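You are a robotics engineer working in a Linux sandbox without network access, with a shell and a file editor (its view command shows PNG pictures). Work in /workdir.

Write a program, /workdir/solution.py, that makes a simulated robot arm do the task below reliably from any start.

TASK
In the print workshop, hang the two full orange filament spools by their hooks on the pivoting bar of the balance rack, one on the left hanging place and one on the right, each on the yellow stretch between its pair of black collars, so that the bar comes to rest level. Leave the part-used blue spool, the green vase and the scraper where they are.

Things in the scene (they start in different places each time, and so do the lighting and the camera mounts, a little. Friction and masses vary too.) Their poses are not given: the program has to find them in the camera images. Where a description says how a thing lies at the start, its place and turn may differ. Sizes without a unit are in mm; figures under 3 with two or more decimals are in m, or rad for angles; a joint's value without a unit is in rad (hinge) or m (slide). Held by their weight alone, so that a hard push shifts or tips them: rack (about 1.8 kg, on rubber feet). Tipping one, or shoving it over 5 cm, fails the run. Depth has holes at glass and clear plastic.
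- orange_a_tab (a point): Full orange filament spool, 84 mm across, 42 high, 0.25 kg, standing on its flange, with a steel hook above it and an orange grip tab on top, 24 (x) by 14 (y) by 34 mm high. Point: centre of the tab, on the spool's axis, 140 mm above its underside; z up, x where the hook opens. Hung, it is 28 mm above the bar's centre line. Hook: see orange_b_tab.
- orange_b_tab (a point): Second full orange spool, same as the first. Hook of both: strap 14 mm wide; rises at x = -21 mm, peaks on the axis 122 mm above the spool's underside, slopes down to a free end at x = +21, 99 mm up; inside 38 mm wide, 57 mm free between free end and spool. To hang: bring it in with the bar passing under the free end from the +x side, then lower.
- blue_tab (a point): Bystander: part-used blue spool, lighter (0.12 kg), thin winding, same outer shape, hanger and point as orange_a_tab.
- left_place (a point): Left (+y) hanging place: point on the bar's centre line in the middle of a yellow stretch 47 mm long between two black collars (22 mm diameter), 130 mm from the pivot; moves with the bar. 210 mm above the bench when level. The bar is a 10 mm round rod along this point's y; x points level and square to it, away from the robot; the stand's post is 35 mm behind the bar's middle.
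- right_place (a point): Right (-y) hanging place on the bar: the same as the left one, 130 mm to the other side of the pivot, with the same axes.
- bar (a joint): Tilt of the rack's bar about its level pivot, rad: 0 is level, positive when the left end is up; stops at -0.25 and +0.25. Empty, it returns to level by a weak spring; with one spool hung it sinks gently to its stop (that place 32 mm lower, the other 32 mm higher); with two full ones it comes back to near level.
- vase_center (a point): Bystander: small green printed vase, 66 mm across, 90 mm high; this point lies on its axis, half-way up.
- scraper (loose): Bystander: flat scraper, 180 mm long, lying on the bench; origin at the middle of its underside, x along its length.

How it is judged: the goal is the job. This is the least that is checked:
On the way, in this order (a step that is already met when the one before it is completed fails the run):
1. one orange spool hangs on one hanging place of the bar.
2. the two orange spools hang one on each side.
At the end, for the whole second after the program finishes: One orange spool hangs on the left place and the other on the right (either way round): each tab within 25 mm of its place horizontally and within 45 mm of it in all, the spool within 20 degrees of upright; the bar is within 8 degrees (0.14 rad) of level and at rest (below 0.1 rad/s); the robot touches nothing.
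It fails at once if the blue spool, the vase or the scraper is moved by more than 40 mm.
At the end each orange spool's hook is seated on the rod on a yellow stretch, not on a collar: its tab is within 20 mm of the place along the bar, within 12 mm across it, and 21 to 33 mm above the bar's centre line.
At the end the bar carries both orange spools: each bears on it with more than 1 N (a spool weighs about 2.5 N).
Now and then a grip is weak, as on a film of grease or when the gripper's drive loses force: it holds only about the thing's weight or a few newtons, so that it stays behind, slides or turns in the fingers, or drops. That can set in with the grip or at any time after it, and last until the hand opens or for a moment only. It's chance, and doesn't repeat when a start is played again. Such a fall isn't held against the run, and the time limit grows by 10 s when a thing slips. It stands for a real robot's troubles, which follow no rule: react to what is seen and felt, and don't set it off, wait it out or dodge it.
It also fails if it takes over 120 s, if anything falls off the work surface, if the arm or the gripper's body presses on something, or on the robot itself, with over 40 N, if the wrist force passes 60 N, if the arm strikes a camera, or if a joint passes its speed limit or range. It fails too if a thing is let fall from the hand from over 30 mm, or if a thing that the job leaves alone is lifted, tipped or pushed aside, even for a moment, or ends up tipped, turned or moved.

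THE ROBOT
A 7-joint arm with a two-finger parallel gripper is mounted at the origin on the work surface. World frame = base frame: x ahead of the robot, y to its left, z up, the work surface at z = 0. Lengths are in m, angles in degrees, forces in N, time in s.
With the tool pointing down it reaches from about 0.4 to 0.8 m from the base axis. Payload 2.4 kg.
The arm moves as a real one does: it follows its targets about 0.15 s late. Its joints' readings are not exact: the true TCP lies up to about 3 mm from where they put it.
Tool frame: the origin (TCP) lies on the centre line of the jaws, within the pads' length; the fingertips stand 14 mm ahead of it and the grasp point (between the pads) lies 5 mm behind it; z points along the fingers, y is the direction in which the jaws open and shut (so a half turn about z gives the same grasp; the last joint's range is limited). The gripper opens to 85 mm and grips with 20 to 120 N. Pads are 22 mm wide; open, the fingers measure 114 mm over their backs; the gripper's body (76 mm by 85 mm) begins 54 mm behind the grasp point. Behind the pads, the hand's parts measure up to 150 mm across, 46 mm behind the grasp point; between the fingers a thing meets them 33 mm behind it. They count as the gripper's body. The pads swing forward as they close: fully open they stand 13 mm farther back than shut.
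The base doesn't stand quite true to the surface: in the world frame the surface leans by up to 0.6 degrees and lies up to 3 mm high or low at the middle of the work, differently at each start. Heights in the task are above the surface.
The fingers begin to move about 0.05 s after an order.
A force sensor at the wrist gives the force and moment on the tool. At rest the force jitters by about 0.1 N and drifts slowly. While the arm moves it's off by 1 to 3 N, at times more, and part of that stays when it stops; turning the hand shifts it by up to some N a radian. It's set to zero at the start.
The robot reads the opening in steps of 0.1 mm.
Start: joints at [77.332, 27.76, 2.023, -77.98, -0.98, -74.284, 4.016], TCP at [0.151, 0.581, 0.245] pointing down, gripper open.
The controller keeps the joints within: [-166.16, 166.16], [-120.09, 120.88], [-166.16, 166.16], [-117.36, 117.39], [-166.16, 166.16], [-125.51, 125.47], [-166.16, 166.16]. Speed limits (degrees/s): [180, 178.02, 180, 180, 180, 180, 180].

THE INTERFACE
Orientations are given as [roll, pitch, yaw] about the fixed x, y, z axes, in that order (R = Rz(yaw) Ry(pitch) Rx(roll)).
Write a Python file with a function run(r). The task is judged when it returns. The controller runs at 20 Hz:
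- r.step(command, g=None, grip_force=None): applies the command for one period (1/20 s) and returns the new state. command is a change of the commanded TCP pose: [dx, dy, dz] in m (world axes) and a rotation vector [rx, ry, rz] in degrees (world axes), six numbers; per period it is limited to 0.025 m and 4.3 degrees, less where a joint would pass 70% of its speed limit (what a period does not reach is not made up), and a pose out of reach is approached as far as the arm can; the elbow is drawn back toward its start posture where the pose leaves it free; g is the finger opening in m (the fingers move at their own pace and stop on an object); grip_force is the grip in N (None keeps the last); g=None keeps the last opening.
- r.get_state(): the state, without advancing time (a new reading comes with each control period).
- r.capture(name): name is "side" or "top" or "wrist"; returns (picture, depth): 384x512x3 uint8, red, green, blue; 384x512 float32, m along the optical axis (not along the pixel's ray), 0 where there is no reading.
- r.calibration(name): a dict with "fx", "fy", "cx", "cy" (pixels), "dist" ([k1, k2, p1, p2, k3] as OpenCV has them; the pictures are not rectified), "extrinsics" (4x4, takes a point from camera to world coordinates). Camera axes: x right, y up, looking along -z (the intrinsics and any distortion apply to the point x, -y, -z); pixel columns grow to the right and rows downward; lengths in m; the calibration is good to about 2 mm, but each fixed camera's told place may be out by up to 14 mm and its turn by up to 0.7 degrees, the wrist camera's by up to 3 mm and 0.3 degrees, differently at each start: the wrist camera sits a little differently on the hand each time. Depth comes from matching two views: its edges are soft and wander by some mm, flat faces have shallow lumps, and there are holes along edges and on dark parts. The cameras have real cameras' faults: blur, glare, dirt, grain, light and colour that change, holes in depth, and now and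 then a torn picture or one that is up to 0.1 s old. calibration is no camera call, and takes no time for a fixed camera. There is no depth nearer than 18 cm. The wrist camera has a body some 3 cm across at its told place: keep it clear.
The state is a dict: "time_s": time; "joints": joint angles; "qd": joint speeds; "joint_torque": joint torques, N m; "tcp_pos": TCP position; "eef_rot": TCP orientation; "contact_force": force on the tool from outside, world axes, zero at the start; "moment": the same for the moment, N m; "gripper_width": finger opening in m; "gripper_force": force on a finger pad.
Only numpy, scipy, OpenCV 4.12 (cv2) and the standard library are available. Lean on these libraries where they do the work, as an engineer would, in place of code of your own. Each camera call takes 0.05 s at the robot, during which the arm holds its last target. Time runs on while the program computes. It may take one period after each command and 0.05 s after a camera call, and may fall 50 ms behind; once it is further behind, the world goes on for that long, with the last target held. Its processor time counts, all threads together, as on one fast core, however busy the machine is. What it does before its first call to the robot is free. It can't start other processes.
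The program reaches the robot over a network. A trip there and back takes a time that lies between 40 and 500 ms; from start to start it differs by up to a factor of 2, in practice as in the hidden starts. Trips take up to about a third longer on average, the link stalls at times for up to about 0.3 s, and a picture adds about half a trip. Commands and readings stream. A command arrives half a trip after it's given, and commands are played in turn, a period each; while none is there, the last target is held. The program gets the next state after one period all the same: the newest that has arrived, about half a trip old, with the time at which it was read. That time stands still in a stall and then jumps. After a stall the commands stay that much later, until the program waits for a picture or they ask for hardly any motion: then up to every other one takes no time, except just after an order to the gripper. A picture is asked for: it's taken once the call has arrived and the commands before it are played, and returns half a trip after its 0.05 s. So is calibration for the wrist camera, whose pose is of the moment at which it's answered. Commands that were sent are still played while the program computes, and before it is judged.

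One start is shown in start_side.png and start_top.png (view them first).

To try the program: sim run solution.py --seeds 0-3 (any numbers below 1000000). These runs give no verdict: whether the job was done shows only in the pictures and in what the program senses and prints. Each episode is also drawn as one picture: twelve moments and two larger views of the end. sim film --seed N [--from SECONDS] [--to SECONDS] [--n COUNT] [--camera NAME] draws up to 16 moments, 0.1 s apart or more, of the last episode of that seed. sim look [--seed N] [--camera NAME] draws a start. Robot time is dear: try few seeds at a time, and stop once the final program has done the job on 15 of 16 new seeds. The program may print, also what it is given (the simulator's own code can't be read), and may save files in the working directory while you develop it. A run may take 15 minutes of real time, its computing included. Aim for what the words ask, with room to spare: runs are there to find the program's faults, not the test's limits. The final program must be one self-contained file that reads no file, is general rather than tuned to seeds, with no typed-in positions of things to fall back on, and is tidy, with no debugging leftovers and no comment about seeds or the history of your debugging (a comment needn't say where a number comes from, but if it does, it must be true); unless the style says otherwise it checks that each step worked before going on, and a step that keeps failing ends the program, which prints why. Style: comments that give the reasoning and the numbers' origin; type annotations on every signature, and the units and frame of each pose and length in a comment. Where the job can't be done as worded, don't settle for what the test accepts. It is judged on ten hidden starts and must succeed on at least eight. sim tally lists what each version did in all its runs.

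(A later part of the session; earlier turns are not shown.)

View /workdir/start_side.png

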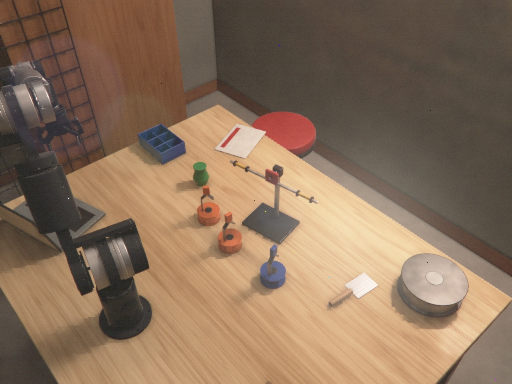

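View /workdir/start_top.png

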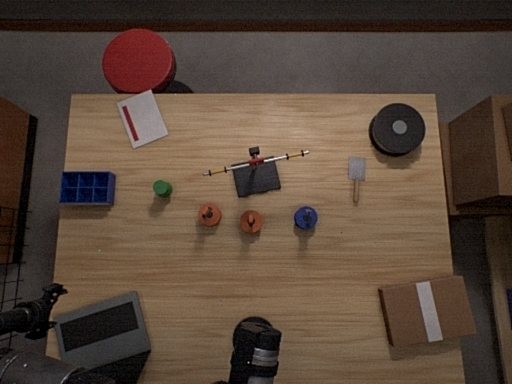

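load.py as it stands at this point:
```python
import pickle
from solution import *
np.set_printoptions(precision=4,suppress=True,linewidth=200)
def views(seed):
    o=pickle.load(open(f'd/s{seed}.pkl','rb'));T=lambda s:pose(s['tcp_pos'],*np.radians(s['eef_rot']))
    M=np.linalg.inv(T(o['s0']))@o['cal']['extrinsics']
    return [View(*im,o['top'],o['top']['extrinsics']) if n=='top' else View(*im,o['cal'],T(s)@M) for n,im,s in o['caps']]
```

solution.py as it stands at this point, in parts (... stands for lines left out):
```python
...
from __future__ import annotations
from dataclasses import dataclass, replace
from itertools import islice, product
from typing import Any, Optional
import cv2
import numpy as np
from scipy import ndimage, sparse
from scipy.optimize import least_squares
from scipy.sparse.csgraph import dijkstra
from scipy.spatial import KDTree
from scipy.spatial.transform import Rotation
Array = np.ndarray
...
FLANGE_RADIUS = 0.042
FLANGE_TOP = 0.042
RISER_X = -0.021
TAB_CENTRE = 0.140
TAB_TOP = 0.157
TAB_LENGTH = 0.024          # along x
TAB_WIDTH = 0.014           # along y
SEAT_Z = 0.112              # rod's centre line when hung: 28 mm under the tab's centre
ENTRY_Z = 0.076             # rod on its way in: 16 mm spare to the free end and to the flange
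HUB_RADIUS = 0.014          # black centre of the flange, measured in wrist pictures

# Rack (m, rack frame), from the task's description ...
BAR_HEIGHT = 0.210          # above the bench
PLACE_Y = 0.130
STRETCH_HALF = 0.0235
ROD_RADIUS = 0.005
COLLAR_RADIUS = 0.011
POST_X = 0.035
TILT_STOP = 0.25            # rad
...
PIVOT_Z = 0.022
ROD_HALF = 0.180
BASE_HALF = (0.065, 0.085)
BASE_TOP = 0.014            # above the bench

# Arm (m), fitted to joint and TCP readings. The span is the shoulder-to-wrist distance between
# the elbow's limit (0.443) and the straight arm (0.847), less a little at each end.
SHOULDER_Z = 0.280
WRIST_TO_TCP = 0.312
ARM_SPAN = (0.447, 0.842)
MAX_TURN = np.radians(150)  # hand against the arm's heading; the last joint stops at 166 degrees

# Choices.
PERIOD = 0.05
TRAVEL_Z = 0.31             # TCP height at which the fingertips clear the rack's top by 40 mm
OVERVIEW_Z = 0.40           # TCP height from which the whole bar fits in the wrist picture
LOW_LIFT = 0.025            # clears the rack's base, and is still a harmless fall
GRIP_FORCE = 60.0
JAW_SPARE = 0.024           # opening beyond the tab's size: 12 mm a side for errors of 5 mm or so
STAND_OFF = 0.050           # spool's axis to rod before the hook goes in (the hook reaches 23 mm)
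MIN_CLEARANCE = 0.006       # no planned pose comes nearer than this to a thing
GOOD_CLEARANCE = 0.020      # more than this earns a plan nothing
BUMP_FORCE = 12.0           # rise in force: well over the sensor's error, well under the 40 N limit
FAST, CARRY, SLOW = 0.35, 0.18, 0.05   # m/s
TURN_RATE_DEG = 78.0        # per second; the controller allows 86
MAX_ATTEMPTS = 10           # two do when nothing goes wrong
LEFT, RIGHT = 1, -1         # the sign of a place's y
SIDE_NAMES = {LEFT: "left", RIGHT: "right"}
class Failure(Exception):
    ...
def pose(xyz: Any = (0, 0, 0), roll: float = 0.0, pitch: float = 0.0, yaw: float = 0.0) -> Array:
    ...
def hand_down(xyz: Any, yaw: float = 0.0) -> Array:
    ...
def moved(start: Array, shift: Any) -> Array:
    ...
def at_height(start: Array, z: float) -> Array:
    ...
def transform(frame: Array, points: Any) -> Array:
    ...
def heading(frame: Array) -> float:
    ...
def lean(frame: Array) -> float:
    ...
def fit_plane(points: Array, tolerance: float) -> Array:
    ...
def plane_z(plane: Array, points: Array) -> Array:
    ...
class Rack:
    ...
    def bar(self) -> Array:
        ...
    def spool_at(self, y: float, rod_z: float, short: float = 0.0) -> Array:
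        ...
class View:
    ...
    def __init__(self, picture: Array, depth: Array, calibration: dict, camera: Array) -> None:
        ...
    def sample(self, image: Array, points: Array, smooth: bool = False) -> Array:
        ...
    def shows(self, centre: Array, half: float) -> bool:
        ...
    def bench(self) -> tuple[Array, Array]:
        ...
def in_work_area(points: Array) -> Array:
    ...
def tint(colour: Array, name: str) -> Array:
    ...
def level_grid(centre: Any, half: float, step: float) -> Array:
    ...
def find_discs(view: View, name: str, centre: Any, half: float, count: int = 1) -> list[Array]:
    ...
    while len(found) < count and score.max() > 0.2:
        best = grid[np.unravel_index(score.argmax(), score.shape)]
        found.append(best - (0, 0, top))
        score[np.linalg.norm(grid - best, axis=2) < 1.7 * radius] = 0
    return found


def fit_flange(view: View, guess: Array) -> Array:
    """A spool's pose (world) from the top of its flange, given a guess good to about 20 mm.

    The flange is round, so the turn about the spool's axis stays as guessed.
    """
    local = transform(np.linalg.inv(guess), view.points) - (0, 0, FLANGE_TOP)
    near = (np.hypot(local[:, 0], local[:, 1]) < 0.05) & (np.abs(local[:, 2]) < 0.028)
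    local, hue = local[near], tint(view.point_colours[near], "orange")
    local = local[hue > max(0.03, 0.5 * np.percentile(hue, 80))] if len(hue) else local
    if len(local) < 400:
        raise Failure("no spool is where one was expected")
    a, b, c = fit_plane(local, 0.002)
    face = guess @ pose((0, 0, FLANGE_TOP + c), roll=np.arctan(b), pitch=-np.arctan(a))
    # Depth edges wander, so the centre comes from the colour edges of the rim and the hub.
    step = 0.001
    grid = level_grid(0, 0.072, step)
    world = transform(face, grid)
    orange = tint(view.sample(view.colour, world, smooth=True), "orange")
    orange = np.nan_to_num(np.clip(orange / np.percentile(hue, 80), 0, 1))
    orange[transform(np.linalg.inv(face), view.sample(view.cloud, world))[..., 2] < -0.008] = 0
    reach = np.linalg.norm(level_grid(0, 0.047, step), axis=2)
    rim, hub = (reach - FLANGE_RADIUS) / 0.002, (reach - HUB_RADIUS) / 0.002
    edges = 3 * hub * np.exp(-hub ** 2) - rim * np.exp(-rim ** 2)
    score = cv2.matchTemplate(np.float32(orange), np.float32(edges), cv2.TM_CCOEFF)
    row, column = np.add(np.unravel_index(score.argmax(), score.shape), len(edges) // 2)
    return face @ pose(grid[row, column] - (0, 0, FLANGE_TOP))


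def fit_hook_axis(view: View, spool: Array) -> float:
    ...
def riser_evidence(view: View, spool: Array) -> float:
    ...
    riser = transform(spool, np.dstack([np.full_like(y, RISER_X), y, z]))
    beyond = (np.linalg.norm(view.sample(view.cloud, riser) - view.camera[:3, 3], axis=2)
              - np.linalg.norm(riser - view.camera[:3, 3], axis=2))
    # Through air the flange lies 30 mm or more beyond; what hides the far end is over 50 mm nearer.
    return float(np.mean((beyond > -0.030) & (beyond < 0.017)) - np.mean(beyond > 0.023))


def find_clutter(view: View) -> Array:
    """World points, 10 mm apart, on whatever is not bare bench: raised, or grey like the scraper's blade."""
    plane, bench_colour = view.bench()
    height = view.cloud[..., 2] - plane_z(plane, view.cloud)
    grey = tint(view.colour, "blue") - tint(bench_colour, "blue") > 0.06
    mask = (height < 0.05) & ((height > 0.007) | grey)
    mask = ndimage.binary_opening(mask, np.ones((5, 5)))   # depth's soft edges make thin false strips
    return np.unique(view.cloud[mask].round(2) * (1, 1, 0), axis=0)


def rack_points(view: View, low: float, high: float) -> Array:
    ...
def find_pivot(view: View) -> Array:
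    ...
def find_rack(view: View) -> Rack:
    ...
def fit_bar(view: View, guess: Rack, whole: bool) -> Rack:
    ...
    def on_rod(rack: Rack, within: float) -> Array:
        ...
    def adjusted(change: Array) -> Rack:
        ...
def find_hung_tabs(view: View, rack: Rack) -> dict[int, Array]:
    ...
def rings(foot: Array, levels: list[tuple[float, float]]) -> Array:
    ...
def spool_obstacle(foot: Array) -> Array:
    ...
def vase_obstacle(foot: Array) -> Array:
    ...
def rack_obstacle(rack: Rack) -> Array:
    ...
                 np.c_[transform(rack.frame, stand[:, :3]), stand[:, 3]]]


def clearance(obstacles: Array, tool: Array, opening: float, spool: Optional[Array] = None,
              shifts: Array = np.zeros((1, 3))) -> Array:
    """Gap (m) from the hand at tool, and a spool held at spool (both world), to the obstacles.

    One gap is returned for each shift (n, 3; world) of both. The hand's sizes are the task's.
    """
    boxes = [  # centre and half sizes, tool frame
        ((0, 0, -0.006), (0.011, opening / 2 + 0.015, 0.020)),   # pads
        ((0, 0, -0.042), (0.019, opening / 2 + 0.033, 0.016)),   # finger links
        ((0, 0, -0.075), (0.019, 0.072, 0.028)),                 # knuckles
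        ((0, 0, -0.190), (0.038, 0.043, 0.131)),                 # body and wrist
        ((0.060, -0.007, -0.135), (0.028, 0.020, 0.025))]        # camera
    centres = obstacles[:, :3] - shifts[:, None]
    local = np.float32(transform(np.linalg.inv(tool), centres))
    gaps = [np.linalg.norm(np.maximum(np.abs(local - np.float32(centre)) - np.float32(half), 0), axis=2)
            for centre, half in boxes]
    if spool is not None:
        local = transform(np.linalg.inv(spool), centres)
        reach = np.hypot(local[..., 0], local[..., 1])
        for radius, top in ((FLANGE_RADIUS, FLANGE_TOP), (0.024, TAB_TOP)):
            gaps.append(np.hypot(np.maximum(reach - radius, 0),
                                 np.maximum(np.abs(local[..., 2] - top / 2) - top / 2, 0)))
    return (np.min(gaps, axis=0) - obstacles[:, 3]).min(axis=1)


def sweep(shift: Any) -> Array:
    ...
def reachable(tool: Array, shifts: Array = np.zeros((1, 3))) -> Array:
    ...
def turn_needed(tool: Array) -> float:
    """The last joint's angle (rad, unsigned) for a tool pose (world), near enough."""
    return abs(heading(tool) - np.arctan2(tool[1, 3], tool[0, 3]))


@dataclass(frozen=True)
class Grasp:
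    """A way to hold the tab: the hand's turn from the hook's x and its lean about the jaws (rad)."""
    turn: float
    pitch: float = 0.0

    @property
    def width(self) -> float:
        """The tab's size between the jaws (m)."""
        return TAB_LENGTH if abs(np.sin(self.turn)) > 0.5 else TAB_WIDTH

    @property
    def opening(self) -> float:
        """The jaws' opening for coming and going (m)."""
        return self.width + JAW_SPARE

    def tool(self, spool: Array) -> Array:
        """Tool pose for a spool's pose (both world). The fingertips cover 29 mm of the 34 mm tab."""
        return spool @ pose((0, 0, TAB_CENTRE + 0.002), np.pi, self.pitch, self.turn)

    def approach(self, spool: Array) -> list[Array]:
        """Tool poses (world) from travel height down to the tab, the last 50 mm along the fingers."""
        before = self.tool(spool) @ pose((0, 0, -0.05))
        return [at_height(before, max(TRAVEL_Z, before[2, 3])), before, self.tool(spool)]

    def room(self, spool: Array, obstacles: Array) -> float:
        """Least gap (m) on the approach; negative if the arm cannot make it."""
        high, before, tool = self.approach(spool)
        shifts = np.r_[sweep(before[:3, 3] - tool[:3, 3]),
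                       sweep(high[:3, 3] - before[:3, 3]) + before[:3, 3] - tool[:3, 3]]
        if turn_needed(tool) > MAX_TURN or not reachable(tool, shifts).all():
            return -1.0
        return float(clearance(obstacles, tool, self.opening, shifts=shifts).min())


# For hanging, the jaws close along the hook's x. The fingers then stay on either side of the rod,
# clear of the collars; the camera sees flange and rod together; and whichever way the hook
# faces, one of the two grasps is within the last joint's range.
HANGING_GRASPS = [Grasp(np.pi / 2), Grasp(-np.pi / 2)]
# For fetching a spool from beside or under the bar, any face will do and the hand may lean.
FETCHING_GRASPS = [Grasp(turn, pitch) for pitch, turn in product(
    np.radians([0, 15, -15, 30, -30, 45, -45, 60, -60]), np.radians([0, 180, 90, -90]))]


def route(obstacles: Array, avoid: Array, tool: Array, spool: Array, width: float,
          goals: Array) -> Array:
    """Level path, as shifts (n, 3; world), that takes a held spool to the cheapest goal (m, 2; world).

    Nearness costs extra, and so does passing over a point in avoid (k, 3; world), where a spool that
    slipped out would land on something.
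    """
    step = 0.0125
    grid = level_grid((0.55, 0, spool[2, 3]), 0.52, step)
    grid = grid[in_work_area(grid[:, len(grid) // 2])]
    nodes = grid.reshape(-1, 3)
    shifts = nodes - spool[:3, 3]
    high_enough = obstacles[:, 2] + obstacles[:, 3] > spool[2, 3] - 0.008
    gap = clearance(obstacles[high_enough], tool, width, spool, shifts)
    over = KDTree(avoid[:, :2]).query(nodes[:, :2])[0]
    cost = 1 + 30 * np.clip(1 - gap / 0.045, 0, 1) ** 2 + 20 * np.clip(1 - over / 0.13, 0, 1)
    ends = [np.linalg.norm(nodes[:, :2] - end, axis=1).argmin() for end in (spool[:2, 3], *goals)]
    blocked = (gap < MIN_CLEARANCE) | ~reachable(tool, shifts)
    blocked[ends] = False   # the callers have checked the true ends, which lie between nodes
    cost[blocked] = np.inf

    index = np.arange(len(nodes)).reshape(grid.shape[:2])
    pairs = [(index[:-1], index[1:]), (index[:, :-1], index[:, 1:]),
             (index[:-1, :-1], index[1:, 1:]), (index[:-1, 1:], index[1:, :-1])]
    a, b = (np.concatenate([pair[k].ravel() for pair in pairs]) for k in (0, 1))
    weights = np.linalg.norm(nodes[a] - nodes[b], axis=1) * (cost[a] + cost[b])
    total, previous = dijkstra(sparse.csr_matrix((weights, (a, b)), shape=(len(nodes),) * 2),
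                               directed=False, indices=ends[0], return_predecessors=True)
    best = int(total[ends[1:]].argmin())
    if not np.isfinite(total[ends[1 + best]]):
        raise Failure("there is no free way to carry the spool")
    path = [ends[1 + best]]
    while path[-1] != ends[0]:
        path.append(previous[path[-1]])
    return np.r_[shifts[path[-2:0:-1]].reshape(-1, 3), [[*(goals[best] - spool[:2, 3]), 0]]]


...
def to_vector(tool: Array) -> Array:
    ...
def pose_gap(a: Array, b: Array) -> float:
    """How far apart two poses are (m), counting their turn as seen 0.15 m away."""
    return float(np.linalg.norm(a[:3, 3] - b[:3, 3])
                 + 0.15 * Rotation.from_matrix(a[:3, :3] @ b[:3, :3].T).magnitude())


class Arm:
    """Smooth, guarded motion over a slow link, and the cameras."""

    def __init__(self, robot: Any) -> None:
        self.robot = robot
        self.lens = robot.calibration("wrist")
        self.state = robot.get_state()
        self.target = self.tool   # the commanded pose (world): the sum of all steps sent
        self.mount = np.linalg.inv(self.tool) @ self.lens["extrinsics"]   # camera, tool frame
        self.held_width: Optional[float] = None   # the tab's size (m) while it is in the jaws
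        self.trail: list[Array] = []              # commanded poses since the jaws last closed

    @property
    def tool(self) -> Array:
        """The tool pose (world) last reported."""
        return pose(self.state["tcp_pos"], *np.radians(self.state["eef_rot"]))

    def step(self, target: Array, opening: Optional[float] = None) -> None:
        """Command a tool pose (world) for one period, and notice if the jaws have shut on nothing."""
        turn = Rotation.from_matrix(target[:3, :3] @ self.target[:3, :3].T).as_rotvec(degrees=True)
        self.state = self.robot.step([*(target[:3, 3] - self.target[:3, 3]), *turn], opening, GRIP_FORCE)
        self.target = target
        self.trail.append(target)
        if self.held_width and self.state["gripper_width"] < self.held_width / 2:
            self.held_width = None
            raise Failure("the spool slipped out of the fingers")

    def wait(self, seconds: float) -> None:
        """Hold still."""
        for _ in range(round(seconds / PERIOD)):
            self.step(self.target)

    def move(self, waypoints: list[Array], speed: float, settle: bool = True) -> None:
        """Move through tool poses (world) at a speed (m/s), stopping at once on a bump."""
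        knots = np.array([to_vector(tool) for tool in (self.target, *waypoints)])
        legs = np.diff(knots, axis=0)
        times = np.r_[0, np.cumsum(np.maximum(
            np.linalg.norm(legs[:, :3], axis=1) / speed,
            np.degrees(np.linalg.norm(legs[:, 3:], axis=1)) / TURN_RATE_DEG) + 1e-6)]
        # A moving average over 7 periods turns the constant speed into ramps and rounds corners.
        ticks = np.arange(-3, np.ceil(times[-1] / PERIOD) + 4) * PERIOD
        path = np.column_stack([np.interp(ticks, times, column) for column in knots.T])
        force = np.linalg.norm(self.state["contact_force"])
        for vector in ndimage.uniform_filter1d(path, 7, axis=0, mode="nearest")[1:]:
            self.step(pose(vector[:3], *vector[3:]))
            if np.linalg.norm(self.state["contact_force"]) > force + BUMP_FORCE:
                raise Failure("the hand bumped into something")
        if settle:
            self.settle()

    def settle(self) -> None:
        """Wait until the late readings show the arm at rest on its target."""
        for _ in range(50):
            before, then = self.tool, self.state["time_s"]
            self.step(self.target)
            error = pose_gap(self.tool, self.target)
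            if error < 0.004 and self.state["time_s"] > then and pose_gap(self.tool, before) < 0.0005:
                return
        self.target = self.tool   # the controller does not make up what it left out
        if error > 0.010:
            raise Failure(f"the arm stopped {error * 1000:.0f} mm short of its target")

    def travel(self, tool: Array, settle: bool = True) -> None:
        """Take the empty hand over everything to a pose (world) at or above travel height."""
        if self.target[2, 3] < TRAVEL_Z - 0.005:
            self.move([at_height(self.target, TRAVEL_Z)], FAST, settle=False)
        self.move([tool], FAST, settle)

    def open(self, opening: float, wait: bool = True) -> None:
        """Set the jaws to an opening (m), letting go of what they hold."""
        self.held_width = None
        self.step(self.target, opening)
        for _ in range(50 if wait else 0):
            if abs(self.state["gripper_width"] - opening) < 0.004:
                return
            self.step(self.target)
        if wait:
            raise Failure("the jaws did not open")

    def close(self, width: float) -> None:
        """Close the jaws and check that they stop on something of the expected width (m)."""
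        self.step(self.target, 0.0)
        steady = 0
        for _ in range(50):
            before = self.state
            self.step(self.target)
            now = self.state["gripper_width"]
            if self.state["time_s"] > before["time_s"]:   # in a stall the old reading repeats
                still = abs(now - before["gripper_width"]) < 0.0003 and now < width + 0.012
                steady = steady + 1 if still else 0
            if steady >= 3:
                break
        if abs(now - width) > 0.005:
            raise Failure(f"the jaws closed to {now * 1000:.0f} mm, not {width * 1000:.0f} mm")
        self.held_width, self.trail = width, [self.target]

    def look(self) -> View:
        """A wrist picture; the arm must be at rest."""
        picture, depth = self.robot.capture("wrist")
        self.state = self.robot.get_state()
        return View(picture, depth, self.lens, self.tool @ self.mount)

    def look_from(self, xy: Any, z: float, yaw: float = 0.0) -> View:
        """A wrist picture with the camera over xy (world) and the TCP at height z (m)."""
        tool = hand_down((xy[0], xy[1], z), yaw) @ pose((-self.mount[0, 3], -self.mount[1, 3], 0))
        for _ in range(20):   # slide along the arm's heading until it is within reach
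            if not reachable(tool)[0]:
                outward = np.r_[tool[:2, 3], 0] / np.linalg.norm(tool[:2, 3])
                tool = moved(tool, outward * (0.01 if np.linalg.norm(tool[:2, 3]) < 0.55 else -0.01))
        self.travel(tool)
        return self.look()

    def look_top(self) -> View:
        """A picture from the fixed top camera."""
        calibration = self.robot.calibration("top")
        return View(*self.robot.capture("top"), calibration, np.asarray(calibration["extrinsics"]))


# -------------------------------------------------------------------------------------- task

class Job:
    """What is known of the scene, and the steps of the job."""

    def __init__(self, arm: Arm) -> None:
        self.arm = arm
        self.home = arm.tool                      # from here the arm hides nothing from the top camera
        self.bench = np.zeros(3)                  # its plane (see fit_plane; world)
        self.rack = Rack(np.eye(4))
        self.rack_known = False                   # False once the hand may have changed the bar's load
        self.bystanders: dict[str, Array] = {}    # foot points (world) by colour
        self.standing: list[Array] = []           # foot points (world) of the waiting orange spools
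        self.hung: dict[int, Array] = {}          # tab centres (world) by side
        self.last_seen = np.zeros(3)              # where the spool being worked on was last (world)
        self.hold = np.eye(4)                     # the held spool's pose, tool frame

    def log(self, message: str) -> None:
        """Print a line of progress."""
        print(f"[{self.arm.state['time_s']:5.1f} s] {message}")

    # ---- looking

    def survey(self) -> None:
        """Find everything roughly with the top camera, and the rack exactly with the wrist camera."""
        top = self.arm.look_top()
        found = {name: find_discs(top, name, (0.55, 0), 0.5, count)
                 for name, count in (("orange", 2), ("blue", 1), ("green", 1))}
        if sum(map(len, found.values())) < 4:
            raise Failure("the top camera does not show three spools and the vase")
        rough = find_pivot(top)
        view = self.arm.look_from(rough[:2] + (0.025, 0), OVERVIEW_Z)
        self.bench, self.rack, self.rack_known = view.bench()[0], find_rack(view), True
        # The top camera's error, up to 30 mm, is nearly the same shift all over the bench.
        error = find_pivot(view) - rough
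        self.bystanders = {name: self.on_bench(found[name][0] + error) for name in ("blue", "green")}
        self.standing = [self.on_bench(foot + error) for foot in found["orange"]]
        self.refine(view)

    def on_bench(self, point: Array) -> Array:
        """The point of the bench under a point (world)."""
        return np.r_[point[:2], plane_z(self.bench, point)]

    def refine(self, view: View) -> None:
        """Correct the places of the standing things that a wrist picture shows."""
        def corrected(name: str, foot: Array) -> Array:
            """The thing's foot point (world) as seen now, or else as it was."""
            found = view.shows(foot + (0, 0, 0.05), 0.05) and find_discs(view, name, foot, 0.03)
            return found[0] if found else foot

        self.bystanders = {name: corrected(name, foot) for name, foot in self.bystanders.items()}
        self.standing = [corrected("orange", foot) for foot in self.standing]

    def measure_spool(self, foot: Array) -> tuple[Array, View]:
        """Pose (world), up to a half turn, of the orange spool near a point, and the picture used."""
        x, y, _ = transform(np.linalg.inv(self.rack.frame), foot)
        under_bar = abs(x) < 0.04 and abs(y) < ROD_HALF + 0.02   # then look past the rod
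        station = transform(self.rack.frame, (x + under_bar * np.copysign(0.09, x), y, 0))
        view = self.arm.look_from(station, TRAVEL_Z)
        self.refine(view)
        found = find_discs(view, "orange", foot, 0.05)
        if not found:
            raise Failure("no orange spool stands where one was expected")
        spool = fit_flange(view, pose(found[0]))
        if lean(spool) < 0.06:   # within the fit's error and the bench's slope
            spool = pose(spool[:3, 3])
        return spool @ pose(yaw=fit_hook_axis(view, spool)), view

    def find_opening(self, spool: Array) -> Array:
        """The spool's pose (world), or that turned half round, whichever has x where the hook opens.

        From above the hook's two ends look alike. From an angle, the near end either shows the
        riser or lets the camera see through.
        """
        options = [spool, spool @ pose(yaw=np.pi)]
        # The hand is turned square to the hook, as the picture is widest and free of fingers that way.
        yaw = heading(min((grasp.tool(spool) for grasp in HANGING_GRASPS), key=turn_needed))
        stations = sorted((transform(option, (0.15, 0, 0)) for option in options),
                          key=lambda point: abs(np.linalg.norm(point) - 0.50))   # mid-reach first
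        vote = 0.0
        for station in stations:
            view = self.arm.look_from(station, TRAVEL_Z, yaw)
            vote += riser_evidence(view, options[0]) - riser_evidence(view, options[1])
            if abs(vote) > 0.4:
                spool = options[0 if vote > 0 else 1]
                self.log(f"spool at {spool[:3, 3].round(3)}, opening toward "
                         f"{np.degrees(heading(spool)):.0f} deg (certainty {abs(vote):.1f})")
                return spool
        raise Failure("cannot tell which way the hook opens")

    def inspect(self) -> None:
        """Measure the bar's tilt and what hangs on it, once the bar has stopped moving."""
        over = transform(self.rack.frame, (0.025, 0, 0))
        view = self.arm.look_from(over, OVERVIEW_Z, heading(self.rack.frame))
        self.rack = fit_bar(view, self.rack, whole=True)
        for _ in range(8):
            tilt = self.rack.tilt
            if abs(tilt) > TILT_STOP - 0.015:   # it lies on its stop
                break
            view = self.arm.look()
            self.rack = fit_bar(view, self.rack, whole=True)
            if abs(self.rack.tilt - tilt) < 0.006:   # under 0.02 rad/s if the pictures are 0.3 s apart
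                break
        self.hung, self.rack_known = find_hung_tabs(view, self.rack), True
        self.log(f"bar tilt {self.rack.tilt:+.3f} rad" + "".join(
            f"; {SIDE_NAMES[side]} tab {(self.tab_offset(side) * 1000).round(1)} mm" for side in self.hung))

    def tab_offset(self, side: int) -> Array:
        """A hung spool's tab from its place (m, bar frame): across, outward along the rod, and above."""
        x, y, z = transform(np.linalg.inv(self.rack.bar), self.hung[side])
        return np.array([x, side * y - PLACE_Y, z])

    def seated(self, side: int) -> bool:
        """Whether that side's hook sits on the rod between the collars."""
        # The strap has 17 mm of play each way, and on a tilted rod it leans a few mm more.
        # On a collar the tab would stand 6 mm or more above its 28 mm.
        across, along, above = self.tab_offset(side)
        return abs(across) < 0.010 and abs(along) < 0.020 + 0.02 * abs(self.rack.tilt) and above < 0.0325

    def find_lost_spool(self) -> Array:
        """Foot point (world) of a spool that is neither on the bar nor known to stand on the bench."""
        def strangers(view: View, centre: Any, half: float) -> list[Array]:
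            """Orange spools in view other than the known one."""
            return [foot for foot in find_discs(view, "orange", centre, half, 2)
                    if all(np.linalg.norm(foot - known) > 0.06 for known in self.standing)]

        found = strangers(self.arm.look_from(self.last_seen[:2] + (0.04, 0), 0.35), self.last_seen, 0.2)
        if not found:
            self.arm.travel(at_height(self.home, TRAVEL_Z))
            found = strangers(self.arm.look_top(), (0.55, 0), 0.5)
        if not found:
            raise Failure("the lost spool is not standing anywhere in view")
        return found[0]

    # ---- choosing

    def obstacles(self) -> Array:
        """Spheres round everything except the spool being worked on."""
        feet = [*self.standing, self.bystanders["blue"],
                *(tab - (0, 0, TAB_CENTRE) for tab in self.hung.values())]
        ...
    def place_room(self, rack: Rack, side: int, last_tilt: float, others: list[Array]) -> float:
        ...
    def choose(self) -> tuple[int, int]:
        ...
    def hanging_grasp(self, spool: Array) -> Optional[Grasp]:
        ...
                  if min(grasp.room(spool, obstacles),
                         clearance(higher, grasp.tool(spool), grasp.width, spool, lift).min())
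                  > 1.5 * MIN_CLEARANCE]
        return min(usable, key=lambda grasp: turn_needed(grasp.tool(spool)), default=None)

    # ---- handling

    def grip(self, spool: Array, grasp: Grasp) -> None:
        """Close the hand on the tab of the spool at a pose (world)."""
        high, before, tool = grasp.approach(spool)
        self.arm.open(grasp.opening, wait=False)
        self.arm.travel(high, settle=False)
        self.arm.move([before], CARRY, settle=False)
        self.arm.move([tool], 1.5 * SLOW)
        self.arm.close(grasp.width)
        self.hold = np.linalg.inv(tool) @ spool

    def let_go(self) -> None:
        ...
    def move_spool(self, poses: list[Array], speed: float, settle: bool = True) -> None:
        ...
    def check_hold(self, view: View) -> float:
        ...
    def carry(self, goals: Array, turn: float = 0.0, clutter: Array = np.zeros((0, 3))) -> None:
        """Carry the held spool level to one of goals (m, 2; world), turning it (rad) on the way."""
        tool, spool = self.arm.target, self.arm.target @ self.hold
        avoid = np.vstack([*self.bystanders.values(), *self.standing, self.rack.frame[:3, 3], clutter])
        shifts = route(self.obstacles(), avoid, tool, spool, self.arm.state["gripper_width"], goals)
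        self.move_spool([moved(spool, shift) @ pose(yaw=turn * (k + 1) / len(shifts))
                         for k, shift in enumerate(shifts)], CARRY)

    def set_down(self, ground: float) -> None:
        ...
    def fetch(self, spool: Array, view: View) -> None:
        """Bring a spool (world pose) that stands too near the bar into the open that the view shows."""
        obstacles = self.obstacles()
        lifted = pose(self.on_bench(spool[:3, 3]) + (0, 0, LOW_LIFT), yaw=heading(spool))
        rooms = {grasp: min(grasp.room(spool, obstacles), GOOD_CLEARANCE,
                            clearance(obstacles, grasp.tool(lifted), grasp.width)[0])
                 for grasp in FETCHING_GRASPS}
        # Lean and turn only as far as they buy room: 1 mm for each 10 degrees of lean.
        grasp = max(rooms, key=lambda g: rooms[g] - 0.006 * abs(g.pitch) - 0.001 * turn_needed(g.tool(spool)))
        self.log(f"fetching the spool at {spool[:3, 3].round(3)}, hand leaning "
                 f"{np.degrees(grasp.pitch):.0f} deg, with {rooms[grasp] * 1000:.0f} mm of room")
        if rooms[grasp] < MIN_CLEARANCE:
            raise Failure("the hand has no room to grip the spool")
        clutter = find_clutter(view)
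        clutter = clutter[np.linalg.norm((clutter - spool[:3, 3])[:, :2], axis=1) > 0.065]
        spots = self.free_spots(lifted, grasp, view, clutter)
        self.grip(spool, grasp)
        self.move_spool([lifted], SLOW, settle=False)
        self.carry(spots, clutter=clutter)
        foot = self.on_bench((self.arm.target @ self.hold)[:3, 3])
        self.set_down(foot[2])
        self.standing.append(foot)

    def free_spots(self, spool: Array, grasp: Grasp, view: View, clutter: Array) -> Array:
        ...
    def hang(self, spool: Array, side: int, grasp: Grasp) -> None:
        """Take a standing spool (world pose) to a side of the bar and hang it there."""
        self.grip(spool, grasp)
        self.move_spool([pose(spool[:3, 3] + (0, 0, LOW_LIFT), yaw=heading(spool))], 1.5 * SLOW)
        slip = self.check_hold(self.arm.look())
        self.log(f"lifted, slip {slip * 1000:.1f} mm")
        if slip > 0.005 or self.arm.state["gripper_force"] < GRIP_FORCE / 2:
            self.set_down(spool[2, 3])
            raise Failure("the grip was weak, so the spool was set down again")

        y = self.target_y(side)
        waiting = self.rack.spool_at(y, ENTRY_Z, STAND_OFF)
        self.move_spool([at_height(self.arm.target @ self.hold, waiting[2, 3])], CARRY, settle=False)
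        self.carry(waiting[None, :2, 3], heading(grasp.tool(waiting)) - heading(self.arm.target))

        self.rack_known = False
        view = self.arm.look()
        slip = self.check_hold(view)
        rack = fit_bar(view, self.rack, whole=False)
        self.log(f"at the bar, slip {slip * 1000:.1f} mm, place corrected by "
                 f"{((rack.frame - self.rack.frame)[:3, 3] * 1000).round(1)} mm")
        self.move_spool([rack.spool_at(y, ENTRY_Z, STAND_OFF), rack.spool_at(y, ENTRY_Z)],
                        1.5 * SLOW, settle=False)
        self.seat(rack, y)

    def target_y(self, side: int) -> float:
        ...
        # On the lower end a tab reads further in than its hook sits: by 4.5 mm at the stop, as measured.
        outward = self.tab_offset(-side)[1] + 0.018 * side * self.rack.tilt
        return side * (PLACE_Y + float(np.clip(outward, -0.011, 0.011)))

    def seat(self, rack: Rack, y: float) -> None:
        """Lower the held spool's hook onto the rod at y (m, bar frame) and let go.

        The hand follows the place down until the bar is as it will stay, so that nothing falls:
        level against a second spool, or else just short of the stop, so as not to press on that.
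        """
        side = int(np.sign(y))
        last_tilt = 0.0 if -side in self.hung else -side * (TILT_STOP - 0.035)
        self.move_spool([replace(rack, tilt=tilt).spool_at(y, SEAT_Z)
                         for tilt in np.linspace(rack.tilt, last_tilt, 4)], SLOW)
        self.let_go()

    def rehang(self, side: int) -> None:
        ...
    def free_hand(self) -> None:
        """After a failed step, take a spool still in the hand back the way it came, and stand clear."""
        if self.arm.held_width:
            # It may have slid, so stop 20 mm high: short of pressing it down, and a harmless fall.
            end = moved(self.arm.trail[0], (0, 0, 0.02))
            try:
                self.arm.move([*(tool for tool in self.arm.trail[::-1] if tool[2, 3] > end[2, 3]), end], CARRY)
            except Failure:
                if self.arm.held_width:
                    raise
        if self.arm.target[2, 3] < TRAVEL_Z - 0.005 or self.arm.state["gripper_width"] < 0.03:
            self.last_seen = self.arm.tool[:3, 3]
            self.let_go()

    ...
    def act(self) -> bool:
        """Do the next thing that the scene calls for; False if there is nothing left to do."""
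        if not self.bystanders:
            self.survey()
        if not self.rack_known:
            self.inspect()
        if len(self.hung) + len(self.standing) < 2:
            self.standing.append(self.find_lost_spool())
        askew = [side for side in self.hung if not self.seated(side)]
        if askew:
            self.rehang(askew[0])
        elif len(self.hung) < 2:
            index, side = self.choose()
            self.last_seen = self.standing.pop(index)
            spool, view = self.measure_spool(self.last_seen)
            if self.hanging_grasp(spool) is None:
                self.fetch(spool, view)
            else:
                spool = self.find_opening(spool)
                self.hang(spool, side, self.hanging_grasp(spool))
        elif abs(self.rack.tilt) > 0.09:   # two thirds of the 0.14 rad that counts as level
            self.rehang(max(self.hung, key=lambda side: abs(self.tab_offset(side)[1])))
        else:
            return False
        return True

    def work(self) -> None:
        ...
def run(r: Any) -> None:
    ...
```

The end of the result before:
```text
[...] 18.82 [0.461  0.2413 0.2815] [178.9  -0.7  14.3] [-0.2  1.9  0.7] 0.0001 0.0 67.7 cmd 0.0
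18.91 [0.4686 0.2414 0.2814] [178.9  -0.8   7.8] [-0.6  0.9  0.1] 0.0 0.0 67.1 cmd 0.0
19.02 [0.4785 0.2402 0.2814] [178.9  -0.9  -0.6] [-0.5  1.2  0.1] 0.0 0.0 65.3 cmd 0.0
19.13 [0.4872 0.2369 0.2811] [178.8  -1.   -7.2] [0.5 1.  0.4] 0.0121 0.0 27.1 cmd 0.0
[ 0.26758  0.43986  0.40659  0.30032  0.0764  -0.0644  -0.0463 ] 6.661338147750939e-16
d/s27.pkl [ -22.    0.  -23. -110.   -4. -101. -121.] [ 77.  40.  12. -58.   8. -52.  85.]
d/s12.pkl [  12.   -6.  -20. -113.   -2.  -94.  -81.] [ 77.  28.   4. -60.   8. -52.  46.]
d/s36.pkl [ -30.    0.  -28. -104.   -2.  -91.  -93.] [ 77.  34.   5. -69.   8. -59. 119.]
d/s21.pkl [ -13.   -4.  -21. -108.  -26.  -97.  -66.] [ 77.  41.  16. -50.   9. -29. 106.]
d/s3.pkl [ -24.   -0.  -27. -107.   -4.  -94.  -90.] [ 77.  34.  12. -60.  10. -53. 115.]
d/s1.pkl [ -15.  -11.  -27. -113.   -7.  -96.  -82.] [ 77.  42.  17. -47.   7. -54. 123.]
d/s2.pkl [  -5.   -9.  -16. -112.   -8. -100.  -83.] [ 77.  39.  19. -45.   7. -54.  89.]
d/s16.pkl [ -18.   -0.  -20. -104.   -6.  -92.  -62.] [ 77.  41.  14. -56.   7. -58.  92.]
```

```bash
cd /workdir; python3 - <<'E'
from load import *
for s in (1,2,3,12,16,21,27,36):
    V=views(s);top=V[0];err=find_pivot(V[1])-find_pivot(top);print(s,'pivot err',(err[:2]*1000).round())
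    for n,c in (('orange',2),('blue',1),('green',1)):
        for f in find_discs(top,n,(0.55,0),.5,c):
            r=[]
            for v in V[1:4]+V[6:9]:
                if v.shows(f+err*(1,1,0)+(0,0,.05),.05): r+=[((g-f)[:2]*1000).round().tolist() for g in find_discs(v,n,f+err,.04)]
            print('   ',n,r)
E
```

```text
1 pivot err [ 23. -19.]
    orange [[11.0, -19.0], [11.0, -15.0], [11.0, -15.0]]
    orange [[11.0, -19.0], [7.0, -19.0]]
    blue [[11.0, -23.0]]
    green [[11.0, -19.0]]
2 pivot err [-27. -10.]
    orange [[-15.0, -6.0], [-15.0, -6.0], [-15.0, -2.0]]
    orange [[-15.0, -10.0], [-15.0, -10.0]]
    blue [[-15.0, -6.0]]
    green [[-11.0, -6.0], [-11.0, -6.0]]
3 pivot err [7. 4.]
    orange [[-1.0, 8.0], [-1.0, 8.0], [-1.0, 8.0]]
    orange [[3.0, 4.0], [3.0, 12.0], [-1.0, 8.0], [-1.0, 8.0]]
    blue [[-1.0, 12.0]]
    green []
12 pivot err [  6. -10.]
    orange [[-2.0, -6.0], [-2.0, -6.0]]
    orange []
    blue [[-2.0, -10.0]]
    green [[2.0, -14.0]]
16 pivot err [18.  6.]
    orange []
    orange [[6.0, 10.0], [6.0, 10.0], [26.0, 30.0], [22.0, 30.0], [22.0, 30.0]]
    blue [[6.0, 6.0]]
    green [[10.0, 10.0], [10.0, 10.0], [10.0, 10.0], [10.0, 10.0], [6.0, 6.0]]
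21 pivot err [ -6. -15.]
    orange [[-10.0, -15.0], [-10.0, -11.0], [-10.0, -11.0]]
    orange [[-10.0, -15.0], [-14.0, -11.0]]
    blue [[-10.0, -11.0], [-10.0, -11.0]]
    green []
27 pivot err [-16.  -4.]
    orange [[-12.0, 4.0], [-16.0, 8.0]]
    orange [[-8.0, -0.0], [-8.0, -0.0], [-8.0, 4.0]]
    blue [[-8.0, -0.0], [-8.0, -0.0], [-8.0, -0.0]]
    green [[-4.0, -8.0], [-4.0, 4.0]]
36 pivot err [0. 1.]
    orange [[8.0, -3.0], [4.0, 1.0], [4.0, 1.0], [8.0, 1.0], [4.0, 1.0]]
    orange [[4.0, 1.0]]
    blue [[8.0, 1.0], [4.0, 1.0], [8.0, 5.0]]
    green [[8.0, -3.0], [8.0, -3.0]]
```

```bash
cd /workdir; python3 - <<'E'
s=open('solution.py').read()
def rep(a,b,n=1):
    global s
    assert s.count(a)==n,(a,s.count(a))
    s=s.replace(a,b)
def between(a,b,new):
    global s
    i=s.index(a);j=s.index(b,i) if b else len(s);s=s[:i]+new+s[j:]
rep("SHOULDER_Z = 0.280\nWRIST_TO_TCP = 0.312","SHOULDER_Z = 0.268\nWRIST_TO_TCP = 0.300")
rep("LOW_LIFT = 0.025 ","LOW_LIFT = 0.022 ")
rep("HUB_RADIUS = 0.014 ","SPOOL_WEIGHT = 2.5          # N\nHUB_RADIUS = 0.014 ")
rep('''        ((0, 0, -0.190), (0.038, 0.043, 0.131)),                 # body and wrist
''','''        ((0, 0, -0.120), (0.038, 0.043, 0.061)),                 # body
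        ((0, 0, -0.260), (0.055, 0.055, 0.090)),                 # the arm's wrist
''')
rep("The hand's sizes are the task's.","The hand's sizes are the task's,\n    filled out by estimates where it gives none.")
rep("    high_enough = obstacles[:, 2] + obstacles[:, 3] > spool[2, 3] - 0.008\n    gap = clearance(obstacles[high_enough], tool","    gap = clearance(obstacles[obstacles[:, 2] > spool[2, 3] - 0.06], tool")
rep('''def find_clutter(''','''def find_lying_spool(view: View) -> Optional[Array]:
    """Pose (world) of an orange spool lying on its rim, if the picture shows one.

    The turn about its own axis is not measured: x is taken level.
    """
    plane, bench_colour = view.bench()
    height = view.cloud[..., 2] - plane_z(plane, view.cloud)
    mask = (tint(view.colour, "orange") - tint(bench_colour, "orange") > 0.04) & (height > 0.02)
    labels, count = ndimage.label(ndimage.binary_opening(mask, np.ones((3, 3))))
    drums, tabs = [], []   # the grey hook parts the orange into these two
    for blob in (labels == label for label in range(1, count + 1)):
        top = np.percentile(height[blob], 90)
        crest = view.cloud[blob & (height > top - 0.012)]
        centre = crest.mean(axis=0)
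        centre[2] = plane_z(plane, centre) + FLANGE_RADIUS
        if len(crest) > 500 and abs(top - 2 * FLANGE_RADIUS) < 0.008:
            drums.append(centre)
        elif len(crest) > 60 and 0.040 < top < 0.065 and np.ptp(crest, axis=0).max() < 0.055:
            tabs.append(centre)
    for drum, tab in product(drums, tabs):
        if abs(np.linalg.norm(tab - drum) - (TAB_CENTRE - FLANGE_TOP / 2)) < 0.015:
            yaw = np.arctan2(*(tab - drum)[1::-1]) - np.pi / 2
            return pose(tab, roll=-np.pi / 2, yaw=yaw) @ pose((0, 0, -TAB_CENTRE))
    return None


def find_clutter(''')
rep('''def route(''','''def righting(lying: Array, swing: float) -> list[Array]:
    """Poses (world) that raise a lying spool's tab until it is upright, turning it by swing (rad).

    The drum stays over its spot with its rim 8 mm above the bench, so a slip costs no fall.
    """
    x, y, z = transform(lying, (0, 0, FLANGE_TOP / 2))
    poses = []
    for done in np.linspace(0, 1, 10):
        tip = (1 - done) * np.pi / 2
        height = z + 0.008 + FLANGE_RADIUS * (np.sin(tip) - 1) + FLANGE_TOP / 2 * np.cos(tip)
        poses.append(pose((x, y, height), roll=-tip, yaw=heading(lying) + done * swing)
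                     @ pose((0, 0, -FLANGE_TOP / 2)))
    return poses


def route(''')
rep('''np.radians([0, 180, 90, -90]))]
''','''np.radians([0, 180, 90, -90]))]
# To stand a spool up the hand swings through a right angle, from one side of the vertical to the other.
RIGHTING_GRASPS = [Grasp(sign * np.pi / 2, sign * pitch)
                   for pitch, sign in product(np.radians([45, 30, 60, 70]), (1, -1))]
''')
# arm
rep('''        self.held_width: Optional[float] = None   # the tab's size (m) while it is in the jaws
        self.trail: list[Array] = []              # commanded poses since the jaws last closed
''','''        self.holding = False
        self.weakened = False          # whether the pads' force has sagged since the jaws closed
        self.trail: list[Array] = []   # commanded poses (world) since the jaws closed
''')
between('''        self.trail.append(target)''','''    def wait''','''        if self.holding:
            self.trail.append(target)
            self.weakened |= self.state["gripper_force"] < GRIP_FORCE / 2
            if self.state["gripper_width"] < TAB_WIDTH / 2:
                self.holding = False
                raise Failure("the spool slipped out of the fingers")

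''')
rep("and notice if the jaws have shut on nothing","and keep watch on the grip")
rep('''        self.held_width = None
        self.step(self.target, opening)''','''        self.holding = False
        self.step(self.target, opening)''')
between("    def close(self","    def look(self",'''    def close(self) -> None:
        """Close the jaws and check that they stop on a tab."""
        self.step(self.target, 0.0)
        steady = 0
        for _ in range(50):
            before = self.state
            self.step(self.target)
            width = self.state["gripper_width"]
            if self.state["time_s"] > before["time_s"]:   # in a stall the old reading repeats
                still = abs(width - before["gripper_width"]) < 0.0003 and width < 0.034
                steady = steady + 1 if still else 0
            if steady >= 3:
                break
        if not 0.010 < width < 0.031:   # the tab measures 14 mm to 28 mm, corner to corner
            raise Failure(f"the jaws closed to {width * 1000:.0f} mm, which is not the tab")
        self.holding, self.weakened, self.trail = True, False, [self.target]

''')
rep("self.arm.close(grasp.width)","self.arm.close()")
# survey
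between('''        # The top camera's error, up to 30''','''    def on_bench''','''        # The top camera's error, up to 30 mm, is nearly the same shift all over the bench. The pivot
        # gives it to about 12 mm, and any standing thing that both cameras see to about 4 mm.
        error = find_pivot(view) - rough
        errors = [seen - foot for name, feet in found.items() for foot in feet
                  for seen in find_again(view, name, self.on_bench(foot + error))]
        error = np.median(errors or [error], axis=0)
        self.bystanders = {name: self.on_bench(found[name][0] + error) for name in ("blue", "green")}
        self.standing = [self.on_bench(foot + error) for foot in found["orange"]]
        self.refine(view)

''')
between('''        def corrected(name''','''    def measure_spool''','''        self.bystanders = {name: (find_again(view, name, foot) or [foot])[0]
                           for name, foot in self.bystanders.items()}
        self.standing = [(find_again(view, "orange", foot) or [foot])[0] for foot in self.standing]

''')
rep('''def fit_flange(''','''def find_again(view: View, name: str, foot: Array) -> list[Array]:
    """The foot point (world) of a known standing thing as a picture shows it; none if it is hidden."""
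    return find_discs(view, name, foot, 0.03) if view.shows(foot + (0, 0, 0.05), 0.05) else []


def fit_flange(''')
between('''        view = self.arm.look_from(over, OVERVIEW_Z''','''        self.hung, self.rack_known =''','''        view = self.arm.look_from(over, OVERVIEW_Z, heading(self.rack.frame))
        self.rack = fit_bar(view, self.rack, whole=True)
        tilts = [self.rack.tilt]
        # It is at rest on its stop, or when three pictures, a second or so in all, agree.
        while abs(tilts[-1]) < TILT_STOP - 0.02 and (len(tilts) < 3 or np.ptp(tilts[-3:]) > 0.01):
            if len(tilts) > 15:
                raise Failure("the bar does not come to rest")
            view = self.arm.look()
            self.rack = fit_bar(view, self.rack, whole=True)
            tilts.append(self.rack.tilt)
''')
between("    def find_lost_spool","    # ---- choosing",'''    def recover_spool(self) -> None:
        """Find the spool that is neither on the bar nor known to stand, and see that it stands."""
        near = self.last_seen
        view = self.arm.look_from(near[:2] + (0.05, 0), OVERVIEW_Z)
        if find_lying_spool(view) is None and not self.strangers(view, near, 0.25):
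            self.arm.travel(at_height(self.home, TRAVEL_Z))
            near = (self.strangers(self.arm.look_top(), (0.55, 0), 0.5) or [near])[0]
            view = self.arm.look_from(near[:2] + (0.05, 0), OVERVIEW_Z)
        self.refine(view)
        lying, found = find_lying_spool(view), self.strangers(view, near, 0.25)
        if lying is not None:
            self.stand_up(lying)
        elif found:
            self.standing.append(found[0])
        else:
            raise Failure("the lost spool is nowhere in view")

    def strangers(self, view: View, centre: Any, half: float) -> list[Array]:
        """Foot points (world) of orange spools within half (m) of a point, other than the known one."""
        return [foot for foot in find_discs(view, "orange", centre, half, 2)
                if all(np.linalg.norm(foot - known) > 0.06 for known in self.standing)]

''')
rep("            self.standing.append(self.find_lost_spool())","            self.recover_spool()")
rep('''        self.move_spool([moved(spool, shift) @ pose(yaw=turn * (k + 1) / len(shifts))
                         for k, shift in enumerate(shifts)], CARRY)''','''        self.move_spool([pose(spool[:3, 3] + shift, yaw=turn * (k + 1) / len(shifts))
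                         @ moved(spool, -spool[:3, 3]) for k, shift in enumerate(shifts)], CARRY)''')
rep('''        self.grip(spool, grasp)
        self.move_spool([lifted], SLOW, settle=False)
        self.carry(spots, clutter=clutter)
        foot = self.on_bench((self.arm.target @ self.hold)[:3, 3])
        self.set_down(foot[2])
        self.standing.append(foot)
''','''        unloaded = self.grip(spool, grasp)
        self.move_spool([lifted], SLOW)
        # A leaning hand hides the flange from the camera, so the lift is checked by feel.
        if self.arm.weakened or unloaded - self.arm.state["contact_force"][2] < SPOOL_WEIGHT / 2:
            raise Failure("the spool did not come up with the hand")
        self.carry(spots, clutter=clutter)
        self.leave_standing()

    def leave_standing(self) -> None:
        """Leave the spool, held just above the bench, standing there."""
        foot = self.on_bench((self.arm.target @ self.hold)[:3, 3])
        if self.arm.weakened:   # it may have slid down already, and must not be pressed on the bench
            self.let_go()
        else:
            self.set_down(foot[2])
        self.standing.append(foot)

    def stand_up(self, lying: Array) -> None:
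        """Take a spool that lies at about a pose (world) by its tab and stand it on its flange."""
        lying = find_lying_spool(self.arm.look_from(transform(lying, (0, 0, 0.1)), TRAVEL_Z))
        if lying is None:
            raise Failure("the fallen spool is no longer where it lay")
        obstacles = self.obstacles()

        def room(grasp: Grasp, swing: float) -> float:
            """Least gap (m) in righting the spool this way; negative if the arm cannot."""
            poses = righting(lying, swing)
            tools = [grasp.tool(spool) for spool in poses]
            if not all(reachable(tool)[0] and turn_needed(tool) < MAX_TURN - 0.3 for tool in tools):
                return -1.0   # a leaning hand shifts the last joint, hence the extra 0.3 rad
            if np.abs(np.diff([heading(tool) for tool in tools])).max() > 1:
                return -1.0   # it would turn through the last joint's stop
            return min(GOOD_CLEARANCE, grasp.room(lying, obstacles), grasp.room(poses[-1], obstacles),
                       *(clearance(obstacles, tool, grasp.width)[0] for tool in tools))

        # Of equally roomy ways the first is taken, and the simplest are listed first.
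        swing, grasp = max(product(np.radians([0, 45, -45, 90, -90]), RIGHTING_GRASPS),
                           key=lambda way: room(way[1], way[0]))
        self.log(f"standing up the spool that lies at {lying[:3, 3].round(3)}")
        if room(grasp, swing) < MIN_CLEARANCE:
            raise Failure("the spool has fallen over where the hand cannot stand it up")
        self.grip(lying, grasp)
        self.move_spool(righting(lying, swing), 2 * SLOW)
        self.leave_standing()
''')
rep('''    def grip(self, spool: Array, grasp: Grasp) -> None:
        """Close the hand on the tab of the spool at a pose (world)."""''','''    def grip(self, spool: Array, grasp: Grasp) -> float:
        """Close the hand on the tab of a spool (world pose); returns the empty hand's force in z (N)."""''')
rep('''        self.arm.close()
        self.hold = np.linalg.inv(tool) @ spool
''','''        unloaded = self.arm.state["contact_force"][2]
        self.arm.close()
        self.hold = np.linalg.inv(tool) @ spool
        return unloaded
''')
rep('''self.arm.state["gripper_force"] < GRIP_FORCE / 2:
            self.set_down''','''self.arm.weakened:
            self.set_down''')
between('''        The hand follows the place down''','''        self.move_spool([replace(rack''','''        The hand follows the place down, so that the hook is pressed home and nothing falls. Against a
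        second spool it goes on until the bar is level. A first spool is let go half-way to the stop:
        then it cannot be forced onto the stop even if it has just slid 15 mm in the fingers.
        """
        side = int(np.sign(y))
        last_tilt = 0.0 if -side in self.hung else -side * TILT_STOP / 2
''')
between('''        if self.arm.held_width:
            # It may''','''        if self.arm.target[2, 3] < TRAVEL_Z - 0.005 or''','''        if self.arm.holding:
            # It may have slid, so stop a little high: short of pressing it down, and a harmless fall.
            top = self.arm.trail[0][2, 3] + LOW_LIFT
            way_back = [tool for tool in self.arm.trail[::-1] if tool[2, 3] > top]
            try:
                self.arm.move(way_back or [self.arm.target], CARRY)
            except Failure:
                if self.arm.holding:
                    raise
''')
rep('''            self.rehang(max(self.hung, key=lambda side: abs(self.tab_offset(side)[1])))''',
'''            self.rehang(LEFT if self.rack.tilt > 0 else RIGHT)   # the high one hangs too far in''')
open('solution.py','w').write(s)
E
python3 - <<'E'
from load import *
V=views(12)
for v in V[1:9]:
    p=find_lying_spool(v); print(None if p is None else (p[:3,3],p[:3,2]))
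p=find_lying_spool(V[6])
for g in RIGHTING_GRASPS[:4]: print(g,g.tool(p)[:3,2],g.tool(righting(p,0)[-1])[:3,2],reachable(g.tool(p)))
print(righting(p,0)[-1])
E
```

```text
None
None
None
None
(array([0.405 , 0.1644, 0.0421]), array([-0.8218, -0.5698,  0.    ]))
(array([0.4036, 0.1635, 0.0418]), array([-0.8179, -0.5754,  0.    ]))
(array([0.4048, 0.164 , 0.0419]), array([-0.8204, -0.5718,  0.    ]))
(array([0.4036, 0.1641, 0.0419]), array([-0.8164, -0.5776,  0.    ]))
Grasp(turn=1.5707963267948966, pitch=np.float64(0.7853981633974483)) [0.5783 0.4069 0.7071] [ 0.5783  0.4069 -0.7071] [ True]
Grasp(turn=-1.5707963267948966, pitch=np.float64(-0.7853981633974483)) [0.5783 0.4069 0.7071] [ 0.5783  0.4069 -0.7071] [ True]
Grasp(turn=1.5707963267948966, pitch=np.float64(0.5235987755982988)) [0.7083 0.4983 0.5   ] [ 0.4089  0.2877 -0.866 ] [False]
Grasp(turn=-1.5707963267948966, pitch=np.float64(-0.5235987755982988)) [0.7083 0.4983 0.5   ] [ 0.4089  0.2877 -0.866 ] [False]
[[-0.5754 -0.8179  0.      0.3865]
 [ 0.8179 -0.5754  0.      0.1514]
 [ 0.      0.      1.      0.0078]
 [ 0.      0.      0.      1.    ]]
```

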